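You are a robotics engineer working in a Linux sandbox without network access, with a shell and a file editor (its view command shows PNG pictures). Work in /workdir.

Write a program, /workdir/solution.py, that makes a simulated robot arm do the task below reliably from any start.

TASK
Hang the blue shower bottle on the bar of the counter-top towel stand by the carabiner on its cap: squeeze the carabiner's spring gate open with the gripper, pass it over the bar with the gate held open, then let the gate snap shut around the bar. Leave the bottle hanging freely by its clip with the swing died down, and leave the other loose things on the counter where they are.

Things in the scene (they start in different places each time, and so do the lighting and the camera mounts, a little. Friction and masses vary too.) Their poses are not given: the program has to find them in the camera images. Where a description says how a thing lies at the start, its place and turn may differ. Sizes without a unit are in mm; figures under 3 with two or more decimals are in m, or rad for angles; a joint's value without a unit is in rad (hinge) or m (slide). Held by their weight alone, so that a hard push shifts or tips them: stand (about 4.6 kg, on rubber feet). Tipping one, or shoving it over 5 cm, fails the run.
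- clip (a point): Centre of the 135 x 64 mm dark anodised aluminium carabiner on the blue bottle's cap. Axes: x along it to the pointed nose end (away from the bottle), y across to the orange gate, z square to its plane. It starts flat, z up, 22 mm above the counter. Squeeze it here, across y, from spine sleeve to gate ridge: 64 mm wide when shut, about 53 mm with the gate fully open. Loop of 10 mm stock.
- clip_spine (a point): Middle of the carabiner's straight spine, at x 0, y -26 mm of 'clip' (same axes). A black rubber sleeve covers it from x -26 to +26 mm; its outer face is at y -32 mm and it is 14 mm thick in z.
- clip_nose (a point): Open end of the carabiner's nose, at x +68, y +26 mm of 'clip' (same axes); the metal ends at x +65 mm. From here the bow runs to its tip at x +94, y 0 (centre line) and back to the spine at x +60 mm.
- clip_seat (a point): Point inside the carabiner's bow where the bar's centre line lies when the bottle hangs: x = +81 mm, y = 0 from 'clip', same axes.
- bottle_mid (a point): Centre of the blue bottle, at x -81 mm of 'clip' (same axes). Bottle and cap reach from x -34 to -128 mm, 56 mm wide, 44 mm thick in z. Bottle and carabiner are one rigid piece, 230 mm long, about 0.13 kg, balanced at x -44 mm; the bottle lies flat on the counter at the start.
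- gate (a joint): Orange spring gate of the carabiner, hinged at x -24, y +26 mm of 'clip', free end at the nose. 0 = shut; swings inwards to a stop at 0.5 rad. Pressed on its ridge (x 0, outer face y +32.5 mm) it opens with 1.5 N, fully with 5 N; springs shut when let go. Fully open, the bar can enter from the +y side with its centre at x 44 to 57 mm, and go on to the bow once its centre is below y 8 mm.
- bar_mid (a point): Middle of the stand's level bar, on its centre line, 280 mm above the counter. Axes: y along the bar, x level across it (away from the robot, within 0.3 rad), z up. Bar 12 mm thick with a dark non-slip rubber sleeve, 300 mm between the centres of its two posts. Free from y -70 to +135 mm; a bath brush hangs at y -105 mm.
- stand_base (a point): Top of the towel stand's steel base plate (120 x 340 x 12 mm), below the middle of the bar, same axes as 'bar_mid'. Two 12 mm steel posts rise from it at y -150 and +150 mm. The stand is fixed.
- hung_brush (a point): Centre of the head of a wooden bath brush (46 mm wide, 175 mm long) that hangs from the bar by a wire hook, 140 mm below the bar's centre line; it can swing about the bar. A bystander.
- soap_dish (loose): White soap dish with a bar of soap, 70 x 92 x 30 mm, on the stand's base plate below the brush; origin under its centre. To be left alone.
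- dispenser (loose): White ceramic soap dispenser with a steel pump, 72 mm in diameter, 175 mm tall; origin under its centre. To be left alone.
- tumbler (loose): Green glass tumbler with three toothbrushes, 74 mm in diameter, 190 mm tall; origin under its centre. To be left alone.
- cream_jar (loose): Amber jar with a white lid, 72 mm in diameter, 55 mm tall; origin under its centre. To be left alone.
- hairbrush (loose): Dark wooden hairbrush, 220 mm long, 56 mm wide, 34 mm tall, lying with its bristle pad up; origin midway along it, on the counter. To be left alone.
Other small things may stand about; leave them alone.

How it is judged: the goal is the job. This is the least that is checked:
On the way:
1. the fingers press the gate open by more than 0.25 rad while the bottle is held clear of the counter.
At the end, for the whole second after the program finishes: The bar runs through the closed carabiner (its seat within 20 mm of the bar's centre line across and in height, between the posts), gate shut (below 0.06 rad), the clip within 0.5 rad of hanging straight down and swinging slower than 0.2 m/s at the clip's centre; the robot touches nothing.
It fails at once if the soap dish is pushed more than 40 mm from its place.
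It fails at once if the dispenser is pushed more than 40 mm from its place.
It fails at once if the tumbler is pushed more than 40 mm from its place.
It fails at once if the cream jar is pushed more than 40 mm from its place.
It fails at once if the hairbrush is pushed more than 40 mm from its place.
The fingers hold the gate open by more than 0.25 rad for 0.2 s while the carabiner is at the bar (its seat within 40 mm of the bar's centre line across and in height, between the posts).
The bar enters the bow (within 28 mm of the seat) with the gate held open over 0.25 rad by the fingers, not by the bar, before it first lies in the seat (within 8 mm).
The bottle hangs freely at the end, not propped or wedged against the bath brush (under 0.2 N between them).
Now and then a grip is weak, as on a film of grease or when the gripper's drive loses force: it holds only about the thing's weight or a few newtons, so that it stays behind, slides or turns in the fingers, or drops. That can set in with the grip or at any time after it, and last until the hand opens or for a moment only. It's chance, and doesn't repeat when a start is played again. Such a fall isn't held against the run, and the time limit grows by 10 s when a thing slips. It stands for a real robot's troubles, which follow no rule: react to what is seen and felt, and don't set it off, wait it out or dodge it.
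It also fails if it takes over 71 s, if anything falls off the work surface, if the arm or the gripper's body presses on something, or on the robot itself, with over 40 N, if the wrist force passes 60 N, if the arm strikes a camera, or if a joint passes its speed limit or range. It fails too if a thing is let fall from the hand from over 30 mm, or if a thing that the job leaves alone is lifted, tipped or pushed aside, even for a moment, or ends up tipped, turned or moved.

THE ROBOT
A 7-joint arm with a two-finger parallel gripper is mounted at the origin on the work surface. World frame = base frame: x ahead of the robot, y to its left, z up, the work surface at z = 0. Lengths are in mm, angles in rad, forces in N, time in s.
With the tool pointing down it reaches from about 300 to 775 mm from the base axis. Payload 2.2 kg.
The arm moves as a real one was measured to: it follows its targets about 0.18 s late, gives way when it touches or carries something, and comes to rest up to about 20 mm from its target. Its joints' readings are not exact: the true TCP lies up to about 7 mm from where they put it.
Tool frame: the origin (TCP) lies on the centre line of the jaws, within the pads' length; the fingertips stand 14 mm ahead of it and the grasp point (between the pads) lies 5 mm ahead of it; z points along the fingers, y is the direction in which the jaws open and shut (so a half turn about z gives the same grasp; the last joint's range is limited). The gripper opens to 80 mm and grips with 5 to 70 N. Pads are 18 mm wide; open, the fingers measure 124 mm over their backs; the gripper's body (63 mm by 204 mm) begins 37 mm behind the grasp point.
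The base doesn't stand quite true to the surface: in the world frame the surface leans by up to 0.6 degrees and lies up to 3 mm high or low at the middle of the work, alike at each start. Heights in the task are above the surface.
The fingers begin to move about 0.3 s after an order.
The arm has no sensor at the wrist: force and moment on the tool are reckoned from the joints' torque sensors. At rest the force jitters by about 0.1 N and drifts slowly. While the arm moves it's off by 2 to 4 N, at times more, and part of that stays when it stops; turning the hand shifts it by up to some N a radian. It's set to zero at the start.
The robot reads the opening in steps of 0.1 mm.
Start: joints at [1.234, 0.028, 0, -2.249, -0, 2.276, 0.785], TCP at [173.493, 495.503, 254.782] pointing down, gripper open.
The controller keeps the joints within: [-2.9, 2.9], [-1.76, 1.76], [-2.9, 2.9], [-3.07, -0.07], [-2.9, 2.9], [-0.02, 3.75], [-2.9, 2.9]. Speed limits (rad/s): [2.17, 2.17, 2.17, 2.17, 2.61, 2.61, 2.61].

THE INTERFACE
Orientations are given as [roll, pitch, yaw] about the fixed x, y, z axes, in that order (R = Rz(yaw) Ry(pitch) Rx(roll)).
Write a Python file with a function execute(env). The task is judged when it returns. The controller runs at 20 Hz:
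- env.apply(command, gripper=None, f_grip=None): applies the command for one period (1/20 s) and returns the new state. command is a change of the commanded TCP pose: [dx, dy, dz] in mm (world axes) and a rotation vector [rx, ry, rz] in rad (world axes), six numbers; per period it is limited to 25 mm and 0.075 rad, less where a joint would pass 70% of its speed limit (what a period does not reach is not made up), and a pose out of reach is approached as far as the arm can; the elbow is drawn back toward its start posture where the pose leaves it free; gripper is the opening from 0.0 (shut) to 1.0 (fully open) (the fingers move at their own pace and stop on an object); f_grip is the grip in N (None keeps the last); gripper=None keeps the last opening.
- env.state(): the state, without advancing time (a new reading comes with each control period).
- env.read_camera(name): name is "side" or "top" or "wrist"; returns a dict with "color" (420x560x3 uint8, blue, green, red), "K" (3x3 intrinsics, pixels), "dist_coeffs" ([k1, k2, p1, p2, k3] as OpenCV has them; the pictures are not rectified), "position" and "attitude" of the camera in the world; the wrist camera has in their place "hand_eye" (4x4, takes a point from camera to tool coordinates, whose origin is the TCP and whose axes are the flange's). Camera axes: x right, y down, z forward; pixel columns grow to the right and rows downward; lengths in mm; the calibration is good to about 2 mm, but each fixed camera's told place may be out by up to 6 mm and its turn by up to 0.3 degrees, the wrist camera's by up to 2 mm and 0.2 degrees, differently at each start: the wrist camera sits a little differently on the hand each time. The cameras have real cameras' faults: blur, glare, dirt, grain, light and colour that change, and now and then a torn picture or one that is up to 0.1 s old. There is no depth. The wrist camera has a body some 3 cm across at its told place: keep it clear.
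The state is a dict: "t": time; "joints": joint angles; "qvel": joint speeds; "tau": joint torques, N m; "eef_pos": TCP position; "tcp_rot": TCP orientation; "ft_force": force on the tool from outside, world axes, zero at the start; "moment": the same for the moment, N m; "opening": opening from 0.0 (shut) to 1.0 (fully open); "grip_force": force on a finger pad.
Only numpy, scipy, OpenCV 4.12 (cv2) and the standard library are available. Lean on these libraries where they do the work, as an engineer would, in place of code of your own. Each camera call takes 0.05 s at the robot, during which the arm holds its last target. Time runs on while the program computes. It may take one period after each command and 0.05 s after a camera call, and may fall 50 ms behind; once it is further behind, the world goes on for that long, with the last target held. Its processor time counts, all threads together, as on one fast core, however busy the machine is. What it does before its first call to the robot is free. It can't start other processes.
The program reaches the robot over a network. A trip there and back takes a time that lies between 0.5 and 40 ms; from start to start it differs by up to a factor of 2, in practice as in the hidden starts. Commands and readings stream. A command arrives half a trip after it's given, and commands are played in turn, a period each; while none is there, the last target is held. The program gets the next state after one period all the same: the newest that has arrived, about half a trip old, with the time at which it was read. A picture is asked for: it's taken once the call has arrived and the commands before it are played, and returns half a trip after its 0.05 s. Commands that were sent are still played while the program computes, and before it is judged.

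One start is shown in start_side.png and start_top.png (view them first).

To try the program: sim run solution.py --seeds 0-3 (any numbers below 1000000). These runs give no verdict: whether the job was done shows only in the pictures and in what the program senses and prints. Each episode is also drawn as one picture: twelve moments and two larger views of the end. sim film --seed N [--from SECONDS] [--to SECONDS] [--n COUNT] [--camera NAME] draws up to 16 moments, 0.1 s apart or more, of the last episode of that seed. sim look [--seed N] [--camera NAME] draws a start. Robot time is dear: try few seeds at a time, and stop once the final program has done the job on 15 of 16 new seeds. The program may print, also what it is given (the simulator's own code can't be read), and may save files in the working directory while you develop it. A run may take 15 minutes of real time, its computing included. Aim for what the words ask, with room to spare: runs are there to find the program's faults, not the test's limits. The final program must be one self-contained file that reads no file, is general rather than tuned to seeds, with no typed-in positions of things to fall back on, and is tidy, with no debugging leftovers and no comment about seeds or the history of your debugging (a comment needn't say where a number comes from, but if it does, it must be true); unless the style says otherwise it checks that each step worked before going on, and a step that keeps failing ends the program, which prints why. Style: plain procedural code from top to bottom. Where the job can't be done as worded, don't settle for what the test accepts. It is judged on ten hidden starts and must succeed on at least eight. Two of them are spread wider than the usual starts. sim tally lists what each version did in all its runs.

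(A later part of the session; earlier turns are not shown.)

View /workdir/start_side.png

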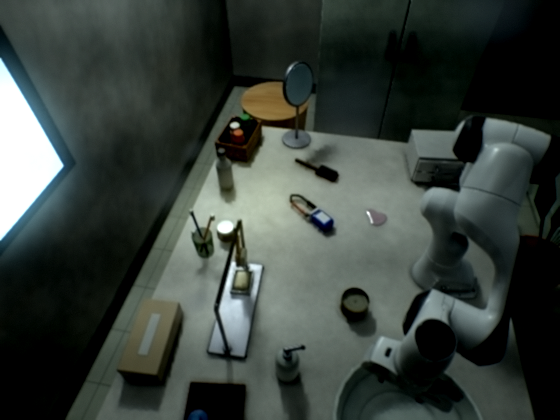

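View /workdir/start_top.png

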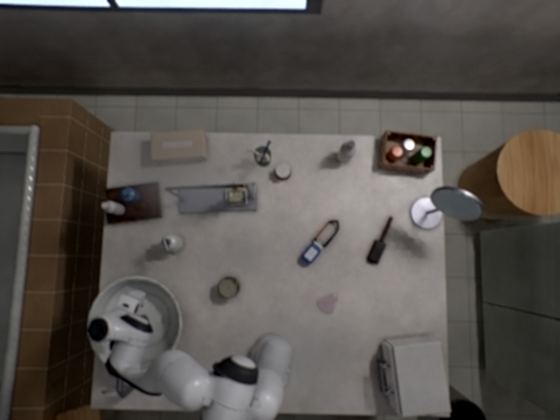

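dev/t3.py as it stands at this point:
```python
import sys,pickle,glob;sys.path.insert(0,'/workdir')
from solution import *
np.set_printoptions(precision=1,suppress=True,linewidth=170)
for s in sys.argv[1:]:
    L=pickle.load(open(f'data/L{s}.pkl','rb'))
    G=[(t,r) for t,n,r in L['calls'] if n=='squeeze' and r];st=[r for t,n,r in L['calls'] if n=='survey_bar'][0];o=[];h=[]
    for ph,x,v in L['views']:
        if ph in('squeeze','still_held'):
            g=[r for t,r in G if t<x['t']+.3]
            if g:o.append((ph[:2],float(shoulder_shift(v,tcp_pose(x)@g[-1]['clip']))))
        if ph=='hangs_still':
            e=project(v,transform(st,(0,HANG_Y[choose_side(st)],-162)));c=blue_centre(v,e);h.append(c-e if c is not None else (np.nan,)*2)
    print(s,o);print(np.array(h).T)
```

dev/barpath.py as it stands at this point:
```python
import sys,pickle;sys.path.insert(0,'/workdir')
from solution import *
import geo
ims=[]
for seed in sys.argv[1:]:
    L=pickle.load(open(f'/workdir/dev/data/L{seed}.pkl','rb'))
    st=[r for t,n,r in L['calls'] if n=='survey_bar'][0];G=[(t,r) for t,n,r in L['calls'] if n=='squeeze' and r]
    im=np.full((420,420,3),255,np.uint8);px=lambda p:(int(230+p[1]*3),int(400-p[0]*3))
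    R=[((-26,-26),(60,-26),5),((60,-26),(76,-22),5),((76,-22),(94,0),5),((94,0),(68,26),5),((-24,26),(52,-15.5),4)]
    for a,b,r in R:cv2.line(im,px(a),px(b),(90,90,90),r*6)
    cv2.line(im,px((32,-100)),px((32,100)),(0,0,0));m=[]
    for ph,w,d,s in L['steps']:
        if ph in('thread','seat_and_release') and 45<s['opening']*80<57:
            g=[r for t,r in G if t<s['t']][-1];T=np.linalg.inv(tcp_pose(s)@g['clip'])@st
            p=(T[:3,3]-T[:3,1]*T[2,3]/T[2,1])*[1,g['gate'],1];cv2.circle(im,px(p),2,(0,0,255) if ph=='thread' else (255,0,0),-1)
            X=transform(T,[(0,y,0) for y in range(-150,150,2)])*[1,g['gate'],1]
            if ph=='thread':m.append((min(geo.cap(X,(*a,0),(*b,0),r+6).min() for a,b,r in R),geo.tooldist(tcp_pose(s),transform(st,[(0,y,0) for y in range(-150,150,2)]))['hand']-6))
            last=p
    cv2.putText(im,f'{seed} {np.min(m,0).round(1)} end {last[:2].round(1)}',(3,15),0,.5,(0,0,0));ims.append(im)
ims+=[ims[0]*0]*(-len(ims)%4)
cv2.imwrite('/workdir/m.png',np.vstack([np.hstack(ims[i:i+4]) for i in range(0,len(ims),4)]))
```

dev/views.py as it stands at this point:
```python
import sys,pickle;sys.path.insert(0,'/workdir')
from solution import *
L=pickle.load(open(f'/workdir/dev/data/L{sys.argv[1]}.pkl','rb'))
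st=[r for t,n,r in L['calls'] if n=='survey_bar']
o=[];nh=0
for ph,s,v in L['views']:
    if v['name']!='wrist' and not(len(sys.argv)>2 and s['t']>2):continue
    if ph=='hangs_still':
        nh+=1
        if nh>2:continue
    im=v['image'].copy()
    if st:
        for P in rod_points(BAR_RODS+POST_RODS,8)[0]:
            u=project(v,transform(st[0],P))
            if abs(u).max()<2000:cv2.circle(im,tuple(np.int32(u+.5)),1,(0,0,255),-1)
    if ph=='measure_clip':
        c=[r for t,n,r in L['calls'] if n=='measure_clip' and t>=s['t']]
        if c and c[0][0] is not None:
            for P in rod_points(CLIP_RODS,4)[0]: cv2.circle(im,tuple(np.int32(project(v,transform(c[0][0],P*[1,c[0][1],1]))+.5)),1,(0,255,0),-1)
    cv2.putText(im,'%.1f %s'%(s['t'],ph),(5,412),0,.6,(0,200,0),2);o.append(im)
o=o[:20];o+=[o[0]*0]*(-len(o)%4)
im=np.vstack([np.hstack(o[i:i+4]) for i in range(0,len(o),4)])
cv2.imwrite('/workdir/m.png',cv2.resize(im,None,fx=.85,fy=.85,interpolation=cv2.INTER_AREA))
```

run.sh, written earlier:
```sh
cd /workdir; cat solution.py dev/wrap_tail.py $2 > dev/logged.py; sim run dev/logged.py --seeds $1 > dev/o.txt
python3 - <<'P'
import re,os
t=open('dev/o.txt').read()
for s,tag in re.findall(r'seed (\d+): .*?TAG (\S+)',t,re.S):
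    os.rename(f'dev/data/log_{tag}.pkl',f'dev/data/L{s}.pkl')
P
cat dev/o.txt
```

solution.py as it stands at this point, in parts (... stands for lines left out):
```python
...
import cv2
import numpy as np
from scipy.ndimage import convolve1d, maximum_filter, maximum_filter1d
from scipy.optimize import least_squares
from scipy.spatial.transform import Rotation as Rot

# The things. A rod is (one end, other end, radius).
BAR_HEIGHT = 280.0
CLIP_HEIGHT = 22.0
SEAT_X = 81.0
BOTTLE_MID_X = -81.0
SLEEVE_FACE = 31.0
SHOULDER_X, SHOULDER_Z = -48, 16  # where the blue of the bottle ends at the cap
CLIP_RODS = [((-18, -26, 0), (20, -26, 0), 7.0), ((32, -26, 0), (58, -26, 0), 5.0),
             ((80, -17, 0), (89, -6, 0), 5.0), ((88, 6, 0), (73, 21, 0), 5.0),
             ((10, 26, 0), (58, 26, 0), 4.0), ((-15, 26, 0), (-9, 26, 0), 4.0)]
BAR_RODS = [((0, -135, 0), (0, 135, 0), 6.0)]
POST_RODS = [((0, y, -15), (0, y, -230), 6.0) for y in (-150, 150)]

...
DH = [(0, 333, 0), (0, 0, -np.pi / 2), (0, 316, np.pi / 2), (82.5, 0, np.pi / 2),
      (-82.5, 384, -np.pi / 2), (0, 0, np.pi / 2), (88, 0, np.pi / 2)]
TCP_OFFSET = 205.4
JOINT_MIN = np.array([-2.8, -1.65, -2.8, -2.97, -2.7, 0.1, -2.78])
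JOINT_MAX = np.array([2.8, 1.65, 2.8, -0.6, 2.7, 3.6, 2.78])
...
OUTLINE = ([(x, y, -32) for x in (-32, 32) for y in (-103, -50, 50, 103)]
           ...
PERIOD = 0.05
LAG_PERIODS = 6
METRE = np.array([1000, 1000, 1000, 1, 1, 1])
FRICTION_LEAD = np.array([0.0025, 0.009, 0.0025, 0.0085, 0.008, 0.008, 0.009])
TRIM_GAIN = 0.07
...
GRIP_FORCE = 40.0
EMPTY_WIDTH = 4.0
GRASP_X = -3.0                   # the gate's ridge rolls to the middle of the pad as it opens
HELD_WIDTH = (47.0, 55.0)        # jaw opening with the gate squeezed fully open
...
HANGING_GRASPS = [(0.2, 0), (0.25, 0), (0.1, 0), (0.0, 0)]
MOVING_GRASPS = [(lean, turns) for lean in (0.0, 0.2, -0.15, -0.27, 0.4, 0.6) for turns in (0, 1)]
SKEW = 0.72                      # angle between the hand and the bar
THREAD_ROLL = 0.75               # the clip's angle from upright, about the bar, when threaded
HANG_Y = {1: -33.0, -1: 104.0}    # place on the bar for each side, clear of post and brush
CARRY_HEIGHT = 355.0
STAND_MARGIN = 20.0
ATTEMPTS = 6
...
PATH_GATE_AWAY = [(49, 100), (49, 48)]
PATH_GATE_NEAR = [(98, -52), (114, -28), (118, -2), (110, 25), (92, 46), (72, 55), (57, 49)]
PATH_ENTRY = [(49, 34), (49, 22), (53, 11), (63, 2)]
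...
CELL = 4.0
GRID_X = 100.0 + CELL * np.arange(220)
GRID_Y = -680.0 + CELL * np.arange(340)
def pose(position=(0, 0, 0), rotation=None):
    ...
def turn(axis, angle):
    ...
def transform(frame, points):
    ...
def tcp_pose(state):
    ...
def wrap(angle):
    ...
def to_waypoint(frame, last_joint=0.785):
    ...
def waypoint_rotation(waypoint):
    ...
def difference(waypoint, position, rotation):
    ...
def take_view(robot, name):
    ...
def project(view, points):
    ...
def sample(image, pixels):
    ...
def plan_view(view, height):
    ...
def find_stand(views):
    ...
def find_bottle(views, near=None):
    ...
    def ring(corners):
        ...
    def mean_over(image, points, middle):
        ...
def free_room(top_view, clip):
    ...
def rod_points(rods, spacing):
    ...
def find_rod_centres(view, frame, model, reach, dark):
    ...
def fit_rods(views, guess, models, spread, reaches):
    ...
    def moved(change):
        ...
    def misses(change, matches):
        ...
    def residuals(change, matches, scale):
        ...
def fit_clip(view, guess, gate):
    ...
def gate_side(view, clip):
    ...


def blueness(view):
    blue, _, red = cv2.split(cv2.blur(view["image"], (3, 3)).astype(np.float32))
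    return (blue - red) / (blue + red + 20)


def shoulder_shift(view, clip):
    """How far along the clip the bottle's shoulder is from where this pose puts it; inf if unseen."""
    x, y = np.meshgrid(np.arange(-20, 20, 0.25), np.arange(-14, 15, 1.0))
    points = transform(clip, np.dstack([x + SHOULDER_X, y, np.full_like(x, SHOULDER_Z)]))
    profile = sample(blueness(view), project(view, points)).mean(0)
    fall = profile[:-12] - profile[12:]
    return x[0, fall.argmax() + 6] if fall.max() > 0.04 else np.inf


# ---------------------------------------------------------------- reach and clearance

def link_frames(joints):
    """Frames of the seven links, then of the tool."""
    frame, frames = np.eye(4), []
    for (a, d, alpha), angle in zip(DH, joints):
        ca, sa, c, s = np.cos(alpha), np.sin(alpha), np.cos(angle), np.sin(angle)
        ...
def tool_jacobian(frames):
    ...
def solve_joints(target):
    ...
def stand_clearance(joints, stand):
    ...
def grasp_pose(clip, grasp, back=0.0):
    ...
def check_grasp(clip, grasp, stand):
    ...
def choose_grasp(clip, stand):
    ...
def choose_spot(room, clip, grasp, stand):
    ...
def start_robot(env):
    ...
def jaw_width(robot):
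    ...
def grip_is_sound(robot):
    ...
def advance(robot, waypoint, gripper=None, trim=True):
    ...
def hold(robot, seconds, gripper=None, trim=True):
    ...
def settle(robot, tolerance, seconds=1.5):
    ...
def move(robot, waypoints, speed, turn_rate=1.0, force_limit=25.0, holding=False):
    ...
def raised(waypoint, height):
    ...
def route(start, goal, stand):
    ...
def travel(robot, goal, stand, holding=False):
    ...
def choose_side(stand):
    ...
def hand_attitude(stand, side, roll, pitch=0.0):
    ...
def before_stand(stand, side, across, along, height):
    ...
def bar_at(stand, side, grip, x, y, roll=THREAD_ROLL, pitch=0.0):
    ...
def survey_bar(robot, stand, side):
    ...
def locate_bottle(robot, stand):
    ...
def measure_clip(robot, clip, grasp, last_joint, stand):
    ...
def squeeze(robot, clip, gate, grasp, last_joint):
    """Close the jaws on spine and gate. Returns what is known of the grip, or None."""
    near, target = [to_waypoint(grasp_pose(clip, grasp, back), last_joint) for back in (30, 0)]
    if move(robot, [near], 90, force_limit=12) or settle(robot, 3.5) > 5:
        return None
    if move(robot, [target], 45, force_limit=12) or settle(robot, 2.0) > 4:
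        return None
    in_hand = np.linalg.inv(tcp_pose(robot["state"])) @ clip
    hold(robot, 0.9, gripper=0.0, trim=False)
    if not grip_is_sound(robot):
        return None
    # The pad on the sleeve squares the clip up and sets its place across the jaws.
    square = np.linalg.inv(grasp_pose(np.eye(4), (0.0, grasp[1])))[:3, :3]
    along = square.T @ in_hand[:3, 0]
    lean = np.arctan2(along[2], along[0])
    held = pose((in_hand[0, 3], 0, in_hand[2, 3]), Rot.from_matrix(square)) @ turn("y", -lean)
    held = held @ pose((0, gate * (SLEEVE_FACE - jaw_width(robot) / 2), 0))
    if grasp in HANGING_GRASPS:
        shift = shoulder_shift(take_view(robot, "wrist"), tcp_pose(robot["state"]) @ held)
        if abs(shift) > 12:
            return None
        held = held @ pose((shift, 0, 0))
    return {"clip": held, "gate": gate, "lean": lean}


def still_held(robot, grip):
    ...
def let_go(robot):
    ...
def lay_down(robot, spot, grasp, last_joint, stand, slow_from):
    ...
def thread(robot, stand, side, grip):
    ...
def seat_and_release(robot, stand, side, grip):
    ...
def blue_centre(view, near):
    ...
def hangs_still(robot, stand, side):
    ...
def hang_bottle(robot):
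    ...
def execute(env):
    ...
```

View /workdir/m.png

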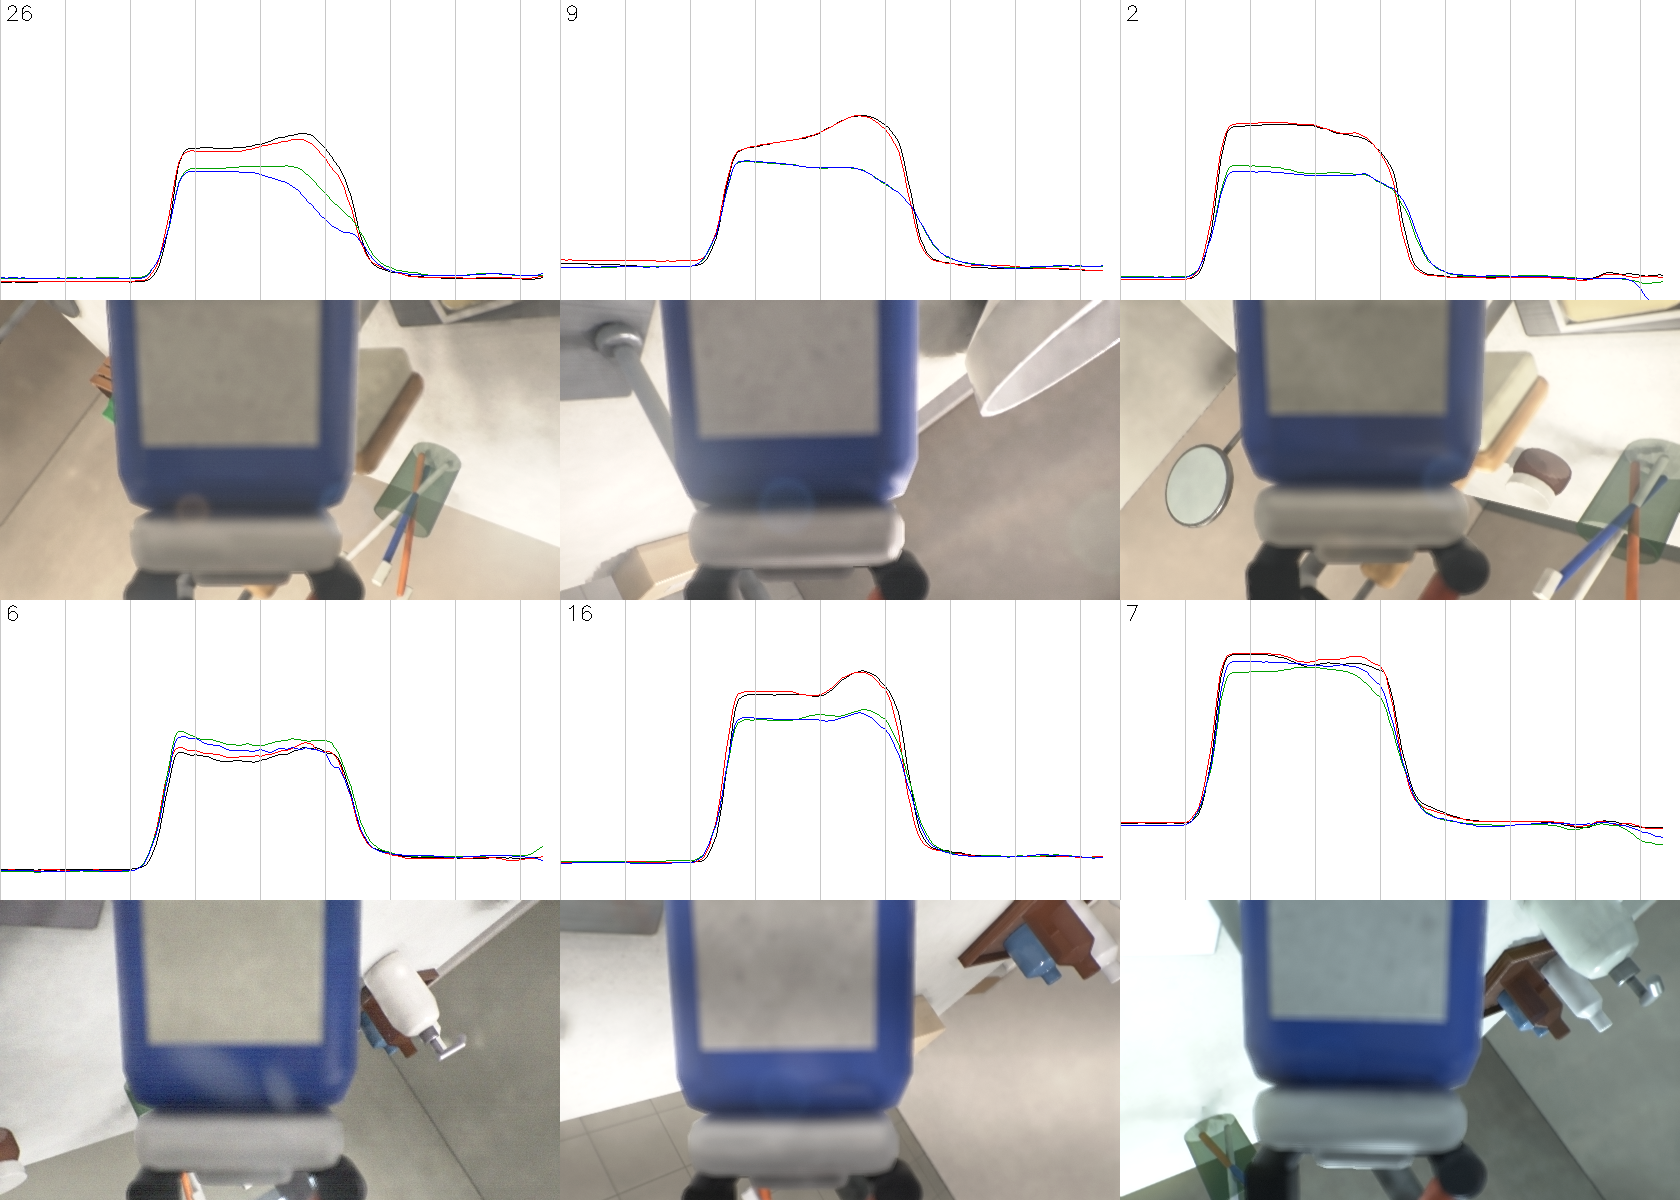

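```bash
cd /workdir; python3 - <<'E'
import re
s=open('solution.py').read()
def between(a,b,new):
    global s
    i=s.index(a);j=s.index(b,i);s=s[:i]+new+s[j:]
between("def shoulder_shift","# ---------------------------------------------------------------- reach",'''def bottle_shift(view, clip):
    """How far along the clip the held bottle is from where this pose puts it; inf if unseen."""
    x, y = np.meshgrid(np.arange(-16, 16, 0.25), np.arange(-14, 15, 1.0))
    blue, match = blueness(view), 0
    for edge_x, edge_z, weight in BLUE_EDGES:
        points = transform(clip, np.dstack([x + edge_x, y, np.full_like(x, edge_z)]))
        profile = sample(blue, project(view, points)).mean(0)
        match = match + weight * (profile[8:] - profile[:-8])
    return x[0, match.argmax() + 4] if match.max() > 0.02 else np.inf


''')
between("SHOULDER_X, SHOULDER_Z","CLIP_RODS","""BLUE_EDGES = [(-62, 22, 1.0), (-48, 16, -0.4)]   # x, z, weight: the label's end and the shoulder
""")
s=s.replace("shoulder_shift","bottle_shift").replace("< 1.6:","< 1.8:")
open('solution.py','w').write(s)
E
cd dev; sed -i s/shoulder_shift/bottle_shift/ t3.py mock.py; python3 t3.py 2 3 6 7 8 9 11 16 26 | grep sq; cd ..; bash dev/run.sh 9,17,1,19,20,23 | grep -v -e find_ -e fit_rods -e settle; cd dev; python3 barpath.py 9 17 1 19 20 23
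```

View /workdir/m.png

```text
2 [('sq', -5.25), ('st', -5.5), ('st', -5.25), ('st', -5.25)]
3 [('sq', -7.0), ('st', -7.0), ('st', -7.0), ('st', -7.0)]
6 [('sq', inf), ('st', inf), ('sq', -0.5), ('st', -0.5), ('st', -0.5), ('st', -0.5)]
7 [('sq', -5.5), ('st', -5.75), ('st', -5.5), ('st', -5.5)]
8 [('sq', -4.5), ('st', -4.75), ('st', -4.5), ('st', -4.5)]
9 [('sq', -0.5), ('st', -0.5), ('st', -0.5), ('st', -0.5), ('sq', -0.5), ('st', -0.5), ('st', -0.5), ('st', -0.5), ('sq', -0.25), ('st', -0.5), ('st', -0.5), ('st', -0.5)]
11 [('sq', inf), ('st', inf), ('sq', -4.5), ('st', -4.75), ('st', -4.5), ('st', -4.5)]
16 [('sq', -0.5), ('st', -0.75), ('st', -0.5), ('st', -0.5)]
26 [('sq', -0.75), ('st', -1.5), ('sq', 0.0), ('st', 0.0), ('st', 0.0), ('st', 0.0)]
seed 9: ran (38.53 s, 0.42 s of it while the program computed)
  peaks (forces smoothed over 0.04 s; joint_speed as a share of its limit): {'wrist_N': 5.46, 'joint_speed': 0.43}
  printed:
    8.8 survey_bar [456.42, -56.11, 280.3, -0.01, 0.02, 0.29]
    8.8 choose_grasp [[0.2, 0], -0.0]
    15.1 measure_clip [[633.06, 75.7, 29.6, 0.01, 0.01, -2.46], 1]
    19.0 squeeze {'clip': [0.82, 5.14, 4.8, 3.14, 0.2, 3.14], 'gate': 1, 'lean': 0.2}
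    20.0 still_held True
    25.2 still_held True
    29.3 still_held True
    31.1 thread True
    35.6 seat_and_release None
    37.2 hangs_still True
    the bottle hangs on the bar
    TAG 416.97
seed 17: ran (52.88 s, 0.58 s of it while the program computed)
  peaks (forces smoothed over 0.04 s; joint_speed as a share of its limit): {'wrist_N': 4.18, 'joint_speed': 0.6}
  printed:
    7.0 survey_bar [543.49, 128.35, 290.37, 0.0, -0.01, 0.2]
    7.0 choose_grasp [[0.0, 1], 0.22]
    13.6 measure_clip [[530.06, -166.18, 29.23, -0.0, 0.0, 0.31], 1]
    13.6 choose_spot [[620.0, -340.0, 22.0, 0.0, 0.0, 1.57], -1.29]
    17.4 squeeze {'clip': [3.19, -5.21, 4.96, 3.14, 0.0, 0.0], 'gate': 1, 'lean': 0.0}
    laying the bottle elsewhere for a better grasp
    23.6 lay_down [620.0, -340.0, 22.0, 0.0, 0.0, 1.57]
    23.6 choose_grasp [[0.2, 0], 2.12]
    30.5 measure_clip [[619.36, -343.68, 30.1, 0.01, 0.01, 1.55], 1]
    34.3 squeeze {'clip': [-1.96, 4.17, 5.31, 3.14, 0.2, 3.14], 'gate': 1, 'lean': 0.2}
    35.3 still_held True
    41.7 still_held True
    44.0 still_held True
    45.7 thread True
    50.3 seat_and_release None
    51.6 hangs_still True
    the bottle hangs on the bar
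    TAG 444.53
seed 1: ran (40.57 s, 0.51 s of it while the program computed)
  peaks (forces smoothed over 0.04 s; joint_speed as a share of its limit): {'wrist_N': 3.16, 'joint_speed': 0.59}
  printed:
    9.5 survey_bar [402.51, -205.74, 279.64, -0.0, 0.02, 0.37]
    9.5 choose_grasp [[0.2, 0], 2.17]
    17.2 measure_clip [[613.99, 274.97, 31.75, 0.01, -0.0, 2.54], 1]
    21.2 squeeze {'clip': [-0.13, 4.91, 5.68, 3.14, 0.2, 3.14], 'gate': 1, 'lean': 0.2}
    22.2 still_held True
    27.3 still_held True
    31.3 still_held True
    33.1 thread True
    37.6 seat_and_release None
    39.3 hangs_still True
    the bottle hangs on the bar
    TAG 406.58
seed 19: ran (38.83 s, 0.46 s of it while the program computed)
  peaks (forces smoothed over 0.04 s; joint_speed as a share of its limit): {'wrist_N': 3.19, 'joint_speed': 0.59}
  printed:
    9.8 survey_bar [497.36, -270.13, 278.75, -0.0, 0.01, -0.16]
    9.8 choose_grasp [[0.2, 0], 2.48]
    16.6 measure_clip [[535.4, 332.58, 31.78, 0.01, 0.01, 2.39], 1]
    20.7 squeeze {'clip': [0.1, 4.84, 6.01, 3.14, 0.2, 3.14], 'gate': 1, 'lean': 0.2}
    21.7 still_held True
    26.1 still_held True
    29.8 still_held True
    31.6 thread True
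    36.1 seat_and_release None
    37.5 hangs_still True
    the bottle hangs on the bar
    TAG 440.14
seed 20: ran (38.08 s, 0.44 s of it while the program computed)
  peaks (forces smoothed over 0.04 s; joint_speed as a share of its limit): {'wrist_N': 2.95, 'joint_speed': 0.6}
  printed:
    8.9 survey_bar [458.54, -238.08, 279.27, -0.0, 0.01, 0.12]
    8.9 choose_grasp [[0.1, 0], 2.67]
    15.3 measure_clip [[565.14, 247.97, 31.54, 0.01, 0.0, 1.84], 1]
    19.2 squeeze {'clip': [-0.04, 4.69, 5.55, 3.14, 0.1, 3.14], 'gate': 1, 'lean': 0.1}
    20.2 still_held True
    25.2 still_held True
    29.0 still_held True
    30.8 thread True
    35.2 seat_and_release None
    36.8 hangs_still True
    the bottle hangs on the bar
    TAG 438.99
seed 23: ran (33.3 s, 0.36 s of it while the program computed)
  peaks (forces smoothed over 0.04 s; joint_speed as a share of its limit): {'wrist_N': 3.08, 'joint_speed': 0.57}
  printed:
    7.4 survey_bar [647.83, 194.01, 291.82, 0.01, -0.01, -0.12]
    7.4 choose_grasp [[0.2, 0], -2.32]
    13.5 measure_clip [[480.98, -256.49, 28.98, 0.0, -0.01, -0.47], 1]
    17.1 squeeze {'clip': [1.1, 4.91, 6.17, 3.14, 0.2, 3.14], 'gate': 1, 'lean': 0.2}
    18.2 still_held True
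    22.2 still_held True
    24.1 still_held True
    25.8 thread True
    30.4 seat_and_release None
    32.0 hangs_still True
    the bottle hangs on the bar
    TAG 429.40
seed 1 drawn, picture: /workdir/pics/film_48_1.png
seed 9 drawn, picture: /workdir/pics/film_48_9.png
seed 17 drawn, picture: /workdir/pics/film_48_17.png
seed 19 drawn, picture: /workdir/pics/film_48_19.png
seed 20 drawn, picture: /workdir/pics/film_48_20.png
seed 23 drawn, picture: /workdir/pics/film_48_23.png
6 run
```

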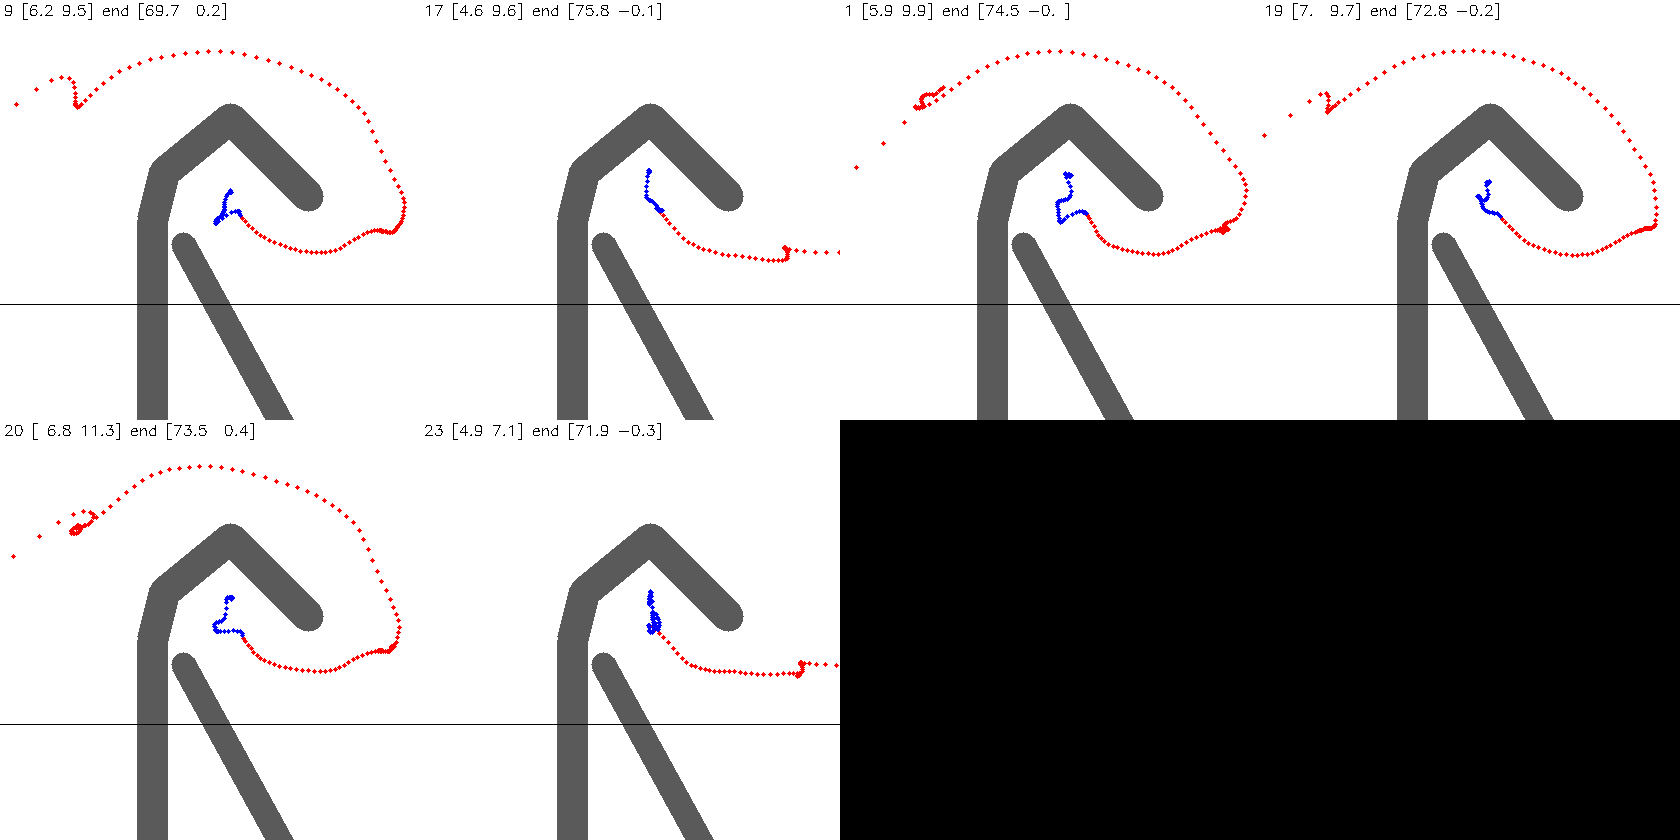

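```bash
cd /workdir; sim film --seed 20 --from 32.4 --to 37 --n 12 --camera wrist; cat > dev/weak_tail.py <<'E'
_cfg={'418.04':(0.3,9,5),'431.07':(3.5,9,5),'438.50':(5.0,0.6,5),'429.40':(7.6,9,5)}
_adv2=advance;_w={'t0':None,'done':False}
_sq=squeeze
def squeeze(robot,*a):
    r=_sq(robot,*a)
    if _w['t0'] is None:_w['t0']=robot['state']['t']
    return r
def advance(robot,w,gripper=None,trim=True):
    global GRIP_FORCE
    at,dur,f=_cfg['%.2f'%_LOG['views'][0][2]['frame'][0,3]]
    if gripper==1.0:_w['done']=_w['t0'] is not None
    GRIP_FORCE=f if _w['t0'] and not _w['done'] and at<robot['state']['t']-_w['t0']<at+dur else 40.
    return _adv2(robot,w,gripper,trim)
E
bash dev/run.sh 2,3,8,23 dev/weak_tail.py | grep -v -e fit_rods -e settle -e find_stand
```

```text
picture: /workdir/pics/part_0_20.png
seed 2: ran (54.08 s, 0.41 s of it while the program computed)
  peaks (forces smoothed over 0.04 s; joint_speed as a share of its limit): {'wrist_N': 4.92, 'joint_speed': 0.68}
  printed:
    0.4 find_bottle [0.74, [621.31, -144.26, 22.0, 0.0, 0.0, -0.92]]
    6.7 survey_bar [569.41, 197.6, 292.07, 0.01, -0.0, -0.14]
    6.7 choose_grasp [[0.2, 0], -1.81]
    10.8 find_bottle [0.88, [617.31, -156.26, 22.0, 0.0, 0.0, -0.92]]
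    12.4 measure_clip [[618.96, -158.82, 27.65, 0.01, 0.01, -0.93], 1]
    16.7 squeeze {'clip': [3.83, 5.36, 5.96, 3.14, 0.2, 3.14], 'gate': 1, 'lean': 0.2}
    17.8 still_held True
    22.5 still_held False
    22.5 thread False
    the bottle moved in the grip or didn't go on; laying it down to start again
    29.3 lay_down [618.96, -158.82, 27.65, 0.01, 0.01, -0.93]
    29.3 choose_grasp [[0.2, 0], -1.83]
    31.5 find_bottle [0.83, [610.96, -158.82, 22.0, 0.0, 0.0, -0.93]]
    33.5 measure_clip [[616.5, -160.62, 27.67, 0.0, 0.0, -0.88], 1]
    37.2 squeeze {'clip': [4.1, 5.36, 5.81, 3.14, 0.2, 3.14], 'gate': 1, 'lean': 0.2}
    38.2 still_held True
    42.9 still_held True
    44.8 still_held True
    46.6 thread True
    51.1 seat_and_release None
    52.8 hangs_still True
    the bottle hangs on the bar
    TAG 418.04
seed 3: ran (63.21 s, 0.44 s of it while the program computed)
  peaks (forces smoothed over 0.04 s; joint_speed as a share of its limit): {'wrist_N': 6.18, 'joint_speed': 0.45}
  printed:
    0.4 find_bottle [0.79, [456.0, 191.0, 22.0, 0.0, 0.0, -1.57]]
    9.1 survey_bar [552.06, -158.72, 279.16, -0.0, 0.01, 0.15]
    9.1 choose_grasp [[0.2, 0], -1.04]
    14.5 find_bottle [0.8, [456.0, 191.0, 22.0, 0.0, 0.0, -1.57]]
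    16.1 measure_clip [[460.94, 189.02, 31.02, 0.01, 0.01, -1.49], 1]
    19.9 squeeze {'clip': [3.07, 5.36, 5.07, 3.14, 0.2, 3.14], 'gate': 1, 'lean': 0.2}
    20.9 still_held True
    26.9 still_held False
    26.9 thread False
    the bottle moved in the grip or didn't go on; laying it down to start again
    35.9 lay_down [460.94, 189.02, 31.02, 0.01, 0.01, -1.49]
    35.9 choose_grasp [[0.2, 0], -1.1]
    37.6 find_bottle [0.82, [456.94, 193.02, 22.0, 0.0, 0.0, -1.49]]
    39.2 measure_clip [[458.92, 191.75, 30.81, 0.0, 0.01, -1.46], 1]
    43.1 squeeze {'clip': [2.68, 5.29, 5.01, 3.14, 0.2, 3.14], 'gate': 1, 'lean': 0.2}
    44.1 still_held True
    50.0 still_held True
    54.0 still_held True
    55.8 thread True
    60.3 seat_and_release None
    61.9 hangs_still True
    the bottle hangs on the bar
    TAG 431.07
seed 8: ran (56.28 s, 0.45 s of it while the program computed)
  peaks (forces smoothed over 0.04 s; joint_speed as a share of its limit): {'wrist_N': 3.32, 'joint_speed': 0.48}
  printed:
    0.4 find_bottle [0.64, [526.69, -147.74, 22.0, 0.0, 0.0, 2.23]]
    7.0 survey_bar [459.48, 349.98, 293.59, 0.01, -0.01, 0.28]
    7.0 choose_grasp [[0.2, 0], 1.95]
    12.2 find_bottle [0.77, [530.69, -147.74, 22.0, 0.0, 0.0, 2.23]]
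    13.8 measure_clip [[528.52, -142.65, 28.96, 0.01, 0.01, 2.27], 1]
    18.1 squeeze {'clip': [-0.81, 4.84, 4.1, 3.14, 0.2, 3.14], 'gate': 1, 'lean': 0.2}
    19.1 still_held True
    23.0 move grip
    23.0 thread False
    the bottle moved in the grip or didn't go on; laying it down to start again
    31.1 lay_down [528.52, -142.65, 28.96, 0.01, 0.01, 2.27]
    31.1 choose_grasp [[0.2, 0], 1.93]
    32.9 find_bottle [0.83, [532.52, -142.64, 22.0, 0.0, 0.0, 2.27]]
    34.4 measure_clip [[529.65, -140.65, 28.92, 0.01, 0.01, 2.26], 1]
    38.4 squeeze {'clip': [-0.41, 4.84, 3.84, 3.14, 0.2, 3.14], 'gate': 1, 'lean': 0.2}
    39.4 still_held True
    45.1 still_held True
    47.0 still_held True
    48.7 thread True
    53.3 seat_and_release None
    55.0 hangs_still True
    the bottle hangs on the bar
    TAG 438.50
seed 23: ran (33.53 s, 0.44 s of it while the program computed)
  peaks (forces smoothed over 0.04 s; joint_speed as a share of its limit): {'wrist_N': 3.08, 'joint_speed': 0.57}
  printed:
    0.4 find_bottle [0.75, [474.15, -244.5, 22.0, 0.0, 0.0, -0.52]]
    7.7 survey_bar [647.08, 194.44, 291.76, 0.0, -0.01, -0.12]
    7.7 choose_grasp [[0.2, 0], -2.32]
    12.1 find_bottle [0.84, [470.15, -256.5, 22.0, 0.0, 0.0, -0.52]]
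    13.7 measure_clip [[480.91, -256.42, 28.85, 0.01, -0.01, -0.47], 1]
    17.4 squeeze {'clip': [0.75, 4.91, 5.96, 3.14, 0.2, 3.14], 'gate': 1, 'lean': 0.2}
    18.4 still_held True
    22.5 still_held True
    24.4 still_held True
    26.1 thread True
    30.6 seat_and_release None
    32.2 hangs_still True
    the bottle hangs on the bar
    TAG 429.40
seed 2 drawn, picture: /workdir/pics/film_52_2.png
seed 3 drawn, picture: /workdir/pics/film_52_3.png
seed 8 drawn, picture: /workdir/pics/film_52_8.png
seed 23 drawn, picture: /workdir/pics/film_52_23.png
4 run
```

View /workdir/pics/part_0_20.png

```bash
cd /workdir/dev; python3 t3.py 2 3 8 23 | grep sq; python3 - <<'E'
import pickle,numpy as np
for s in(2,3,8,23):
    L=pickle.load(open(f'data/L{s}.pkl','rb'))
    print(s,[(round(x[3]['t']),round(x[3]['opening']*80,1),round(x[3]['grip_force'])) for x in L['steps'][300:640:10]])
E
python3 views.py 2
```

View /workdir/m.png

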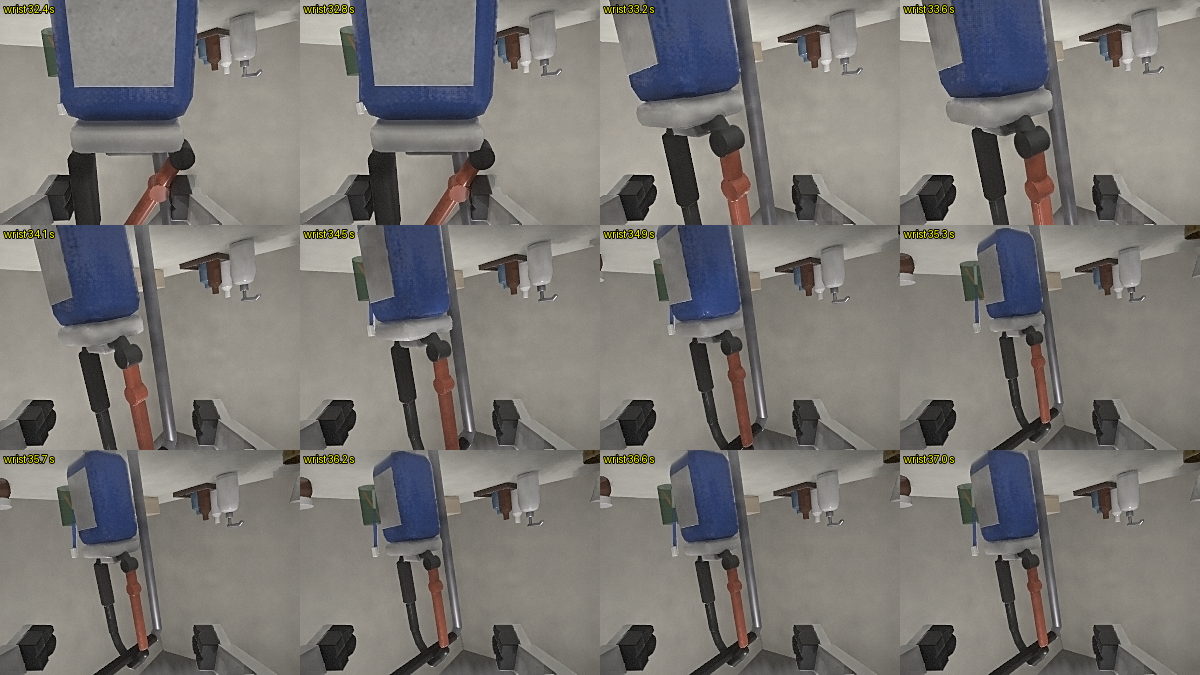

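```text
2 [('sq', 0.0), ('st', -1.75), ('st', 4.0), ('st', 4.0), ('sq', 0.0), ('st', 0.0), ('st', 0.0), ('st', 0.0)]
3 [('sq', 0.0), ('st', -0.25), ('st', 2.75), ('st', 2.75), ('sq', 0.0), ('st', -0.25), ('st', 0.0), ('st', 0.0)]
8 [('sq', 0.0), ('st', 0.0), ('sq', 0.0), ('st', 0.0), ('st', 0.0), ('st', 0.0)]
23 [('sq', 0.0), ('st', -0.25), ('st', -0.25), ('st', -0.25)]
2 [(16, 80.0, 0), (16, 51.3, 40), (17, 52.9, 5), (18, 52.5, 5), (18, 52.3, 5), (19, 52.3, 5), (19, 52.3, 5), (20, 52.3, 5), (20, 52.3, 5), (21, 52.3, 5), (21, 52.3, 5), (22, 52.3, 5), (22, 52.3, 5), (23, 52.3, 5), (23, 52.3, 5), (24, 52.3, 5), (24, 52.3, 5), (25, 52.3, 5), (25, 52.3, 5), (26, 52.3, 5), (26, 50.8, 40), (27, 50.8, 40), (27, 50.7, 40), (28, 50.7, 40), (28, 50.5, 40), (29, 50.5, 40), (29, 79.9, 0), (30, 80.0, 0), (30, 80.0, 0), (31, 80.0, 0), (31, 80.0, 0), (32, 80.0, 0), (32, 80.0, 0), (33, 80.0, 0)]
3 [(16, 80.0, 0), (16, 80.0, 0), (17, 80.0, 0), (17, 80.0, 0), (18, 80.0, 0), (18, 80.0, 0), (19, 80.0, 0), (19, 66.0, 0), (20, 51.3, 38), (20, 51.3, 38), (21, 51.3, 38), (22, 51.3, 38), (22, 51.3, 38), (23, 51.3, 38), (23, 51.3, 38), (24, 52.6, 5), (24, 52.5, 5), (25, 52.5, 5), (25, 52.5, 5), (26, 52.5, 5), (26, 52.5, 5), (27, 52.5, 5), (27, 52.5, 5), (28, 52.5, 5), (28, 52.5, 5), (29, 52.5, 5), (29, 52.5, 5), (30, 52.5, 5), (30, 52.5, 5), (31, 52.5, 5), (31, 52.5, 5), (32, 52.5, 5), (32, 52.5, 5), (33, 51.0, 40)]
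8 [(16, 80.0, 0), (16, 80.0, 0), (17, 80.0, 0), (17, 76.0, 0), (18, 52.3, 36), (19, 52.3, 37), (19, 52.3, 37), (20, 52.3, 37), (20, 52.3, 37), (21, 52.3, 37), (21, 52.3, 36), (22, 52.3, 36), (22, 52.3, 36), (23, 52.3, 36), (23, 56.3, 5), (24, 52.5, 36), (24, 52.2, 36), (25, 52.2, 36), (25, 52.2, 36), (26, 52.2, 36), (26, 52.2, 36), (27, 52.2, 36), (27, 52.2, 36), (28, 52.2, 36), (28, 52.2, 36), (29, 52.2, 36), (29, 52.2, 36), (30, 52.2, 36), (30, 52.2, 36), (31, 52.2, 36), (31, 79.9, 0), (32, 80.0, 0), (32, 80.0, 0), (33, 80.0, 0)]
23 [(16, 80.0, 0), (17, 80.0, 0), (17, 57.1, 5), (18, 52.2, 34), (18, 52.2, 34), (19, 52.2, 34), (19, 52.2, 34), (20, 52.2, 34), (20, 52.2, 34), (21, 52.2, 34), (21, 52.2, 34), (22, 52.2, 34), (22, 52.2, 34), (23, 52.2, 34), (23, 52.2, 34), (24, 52.2, 34), (24, 52.2, 34), (25, 52.2, 34), (25, 54.3, 5), (26, 54.3, 5), (26, 53.7, 4), (27, 54.3, 5), (27, 54.0, 4), (28, 54.3, 5), (28, 55.5, 3), (29, 80.0, 0), (29, 80.0, 0), (30, 80.0, 0), (30, 80.0, 0), (31, 80.0, 0), (31, 80.0, 0)]
```

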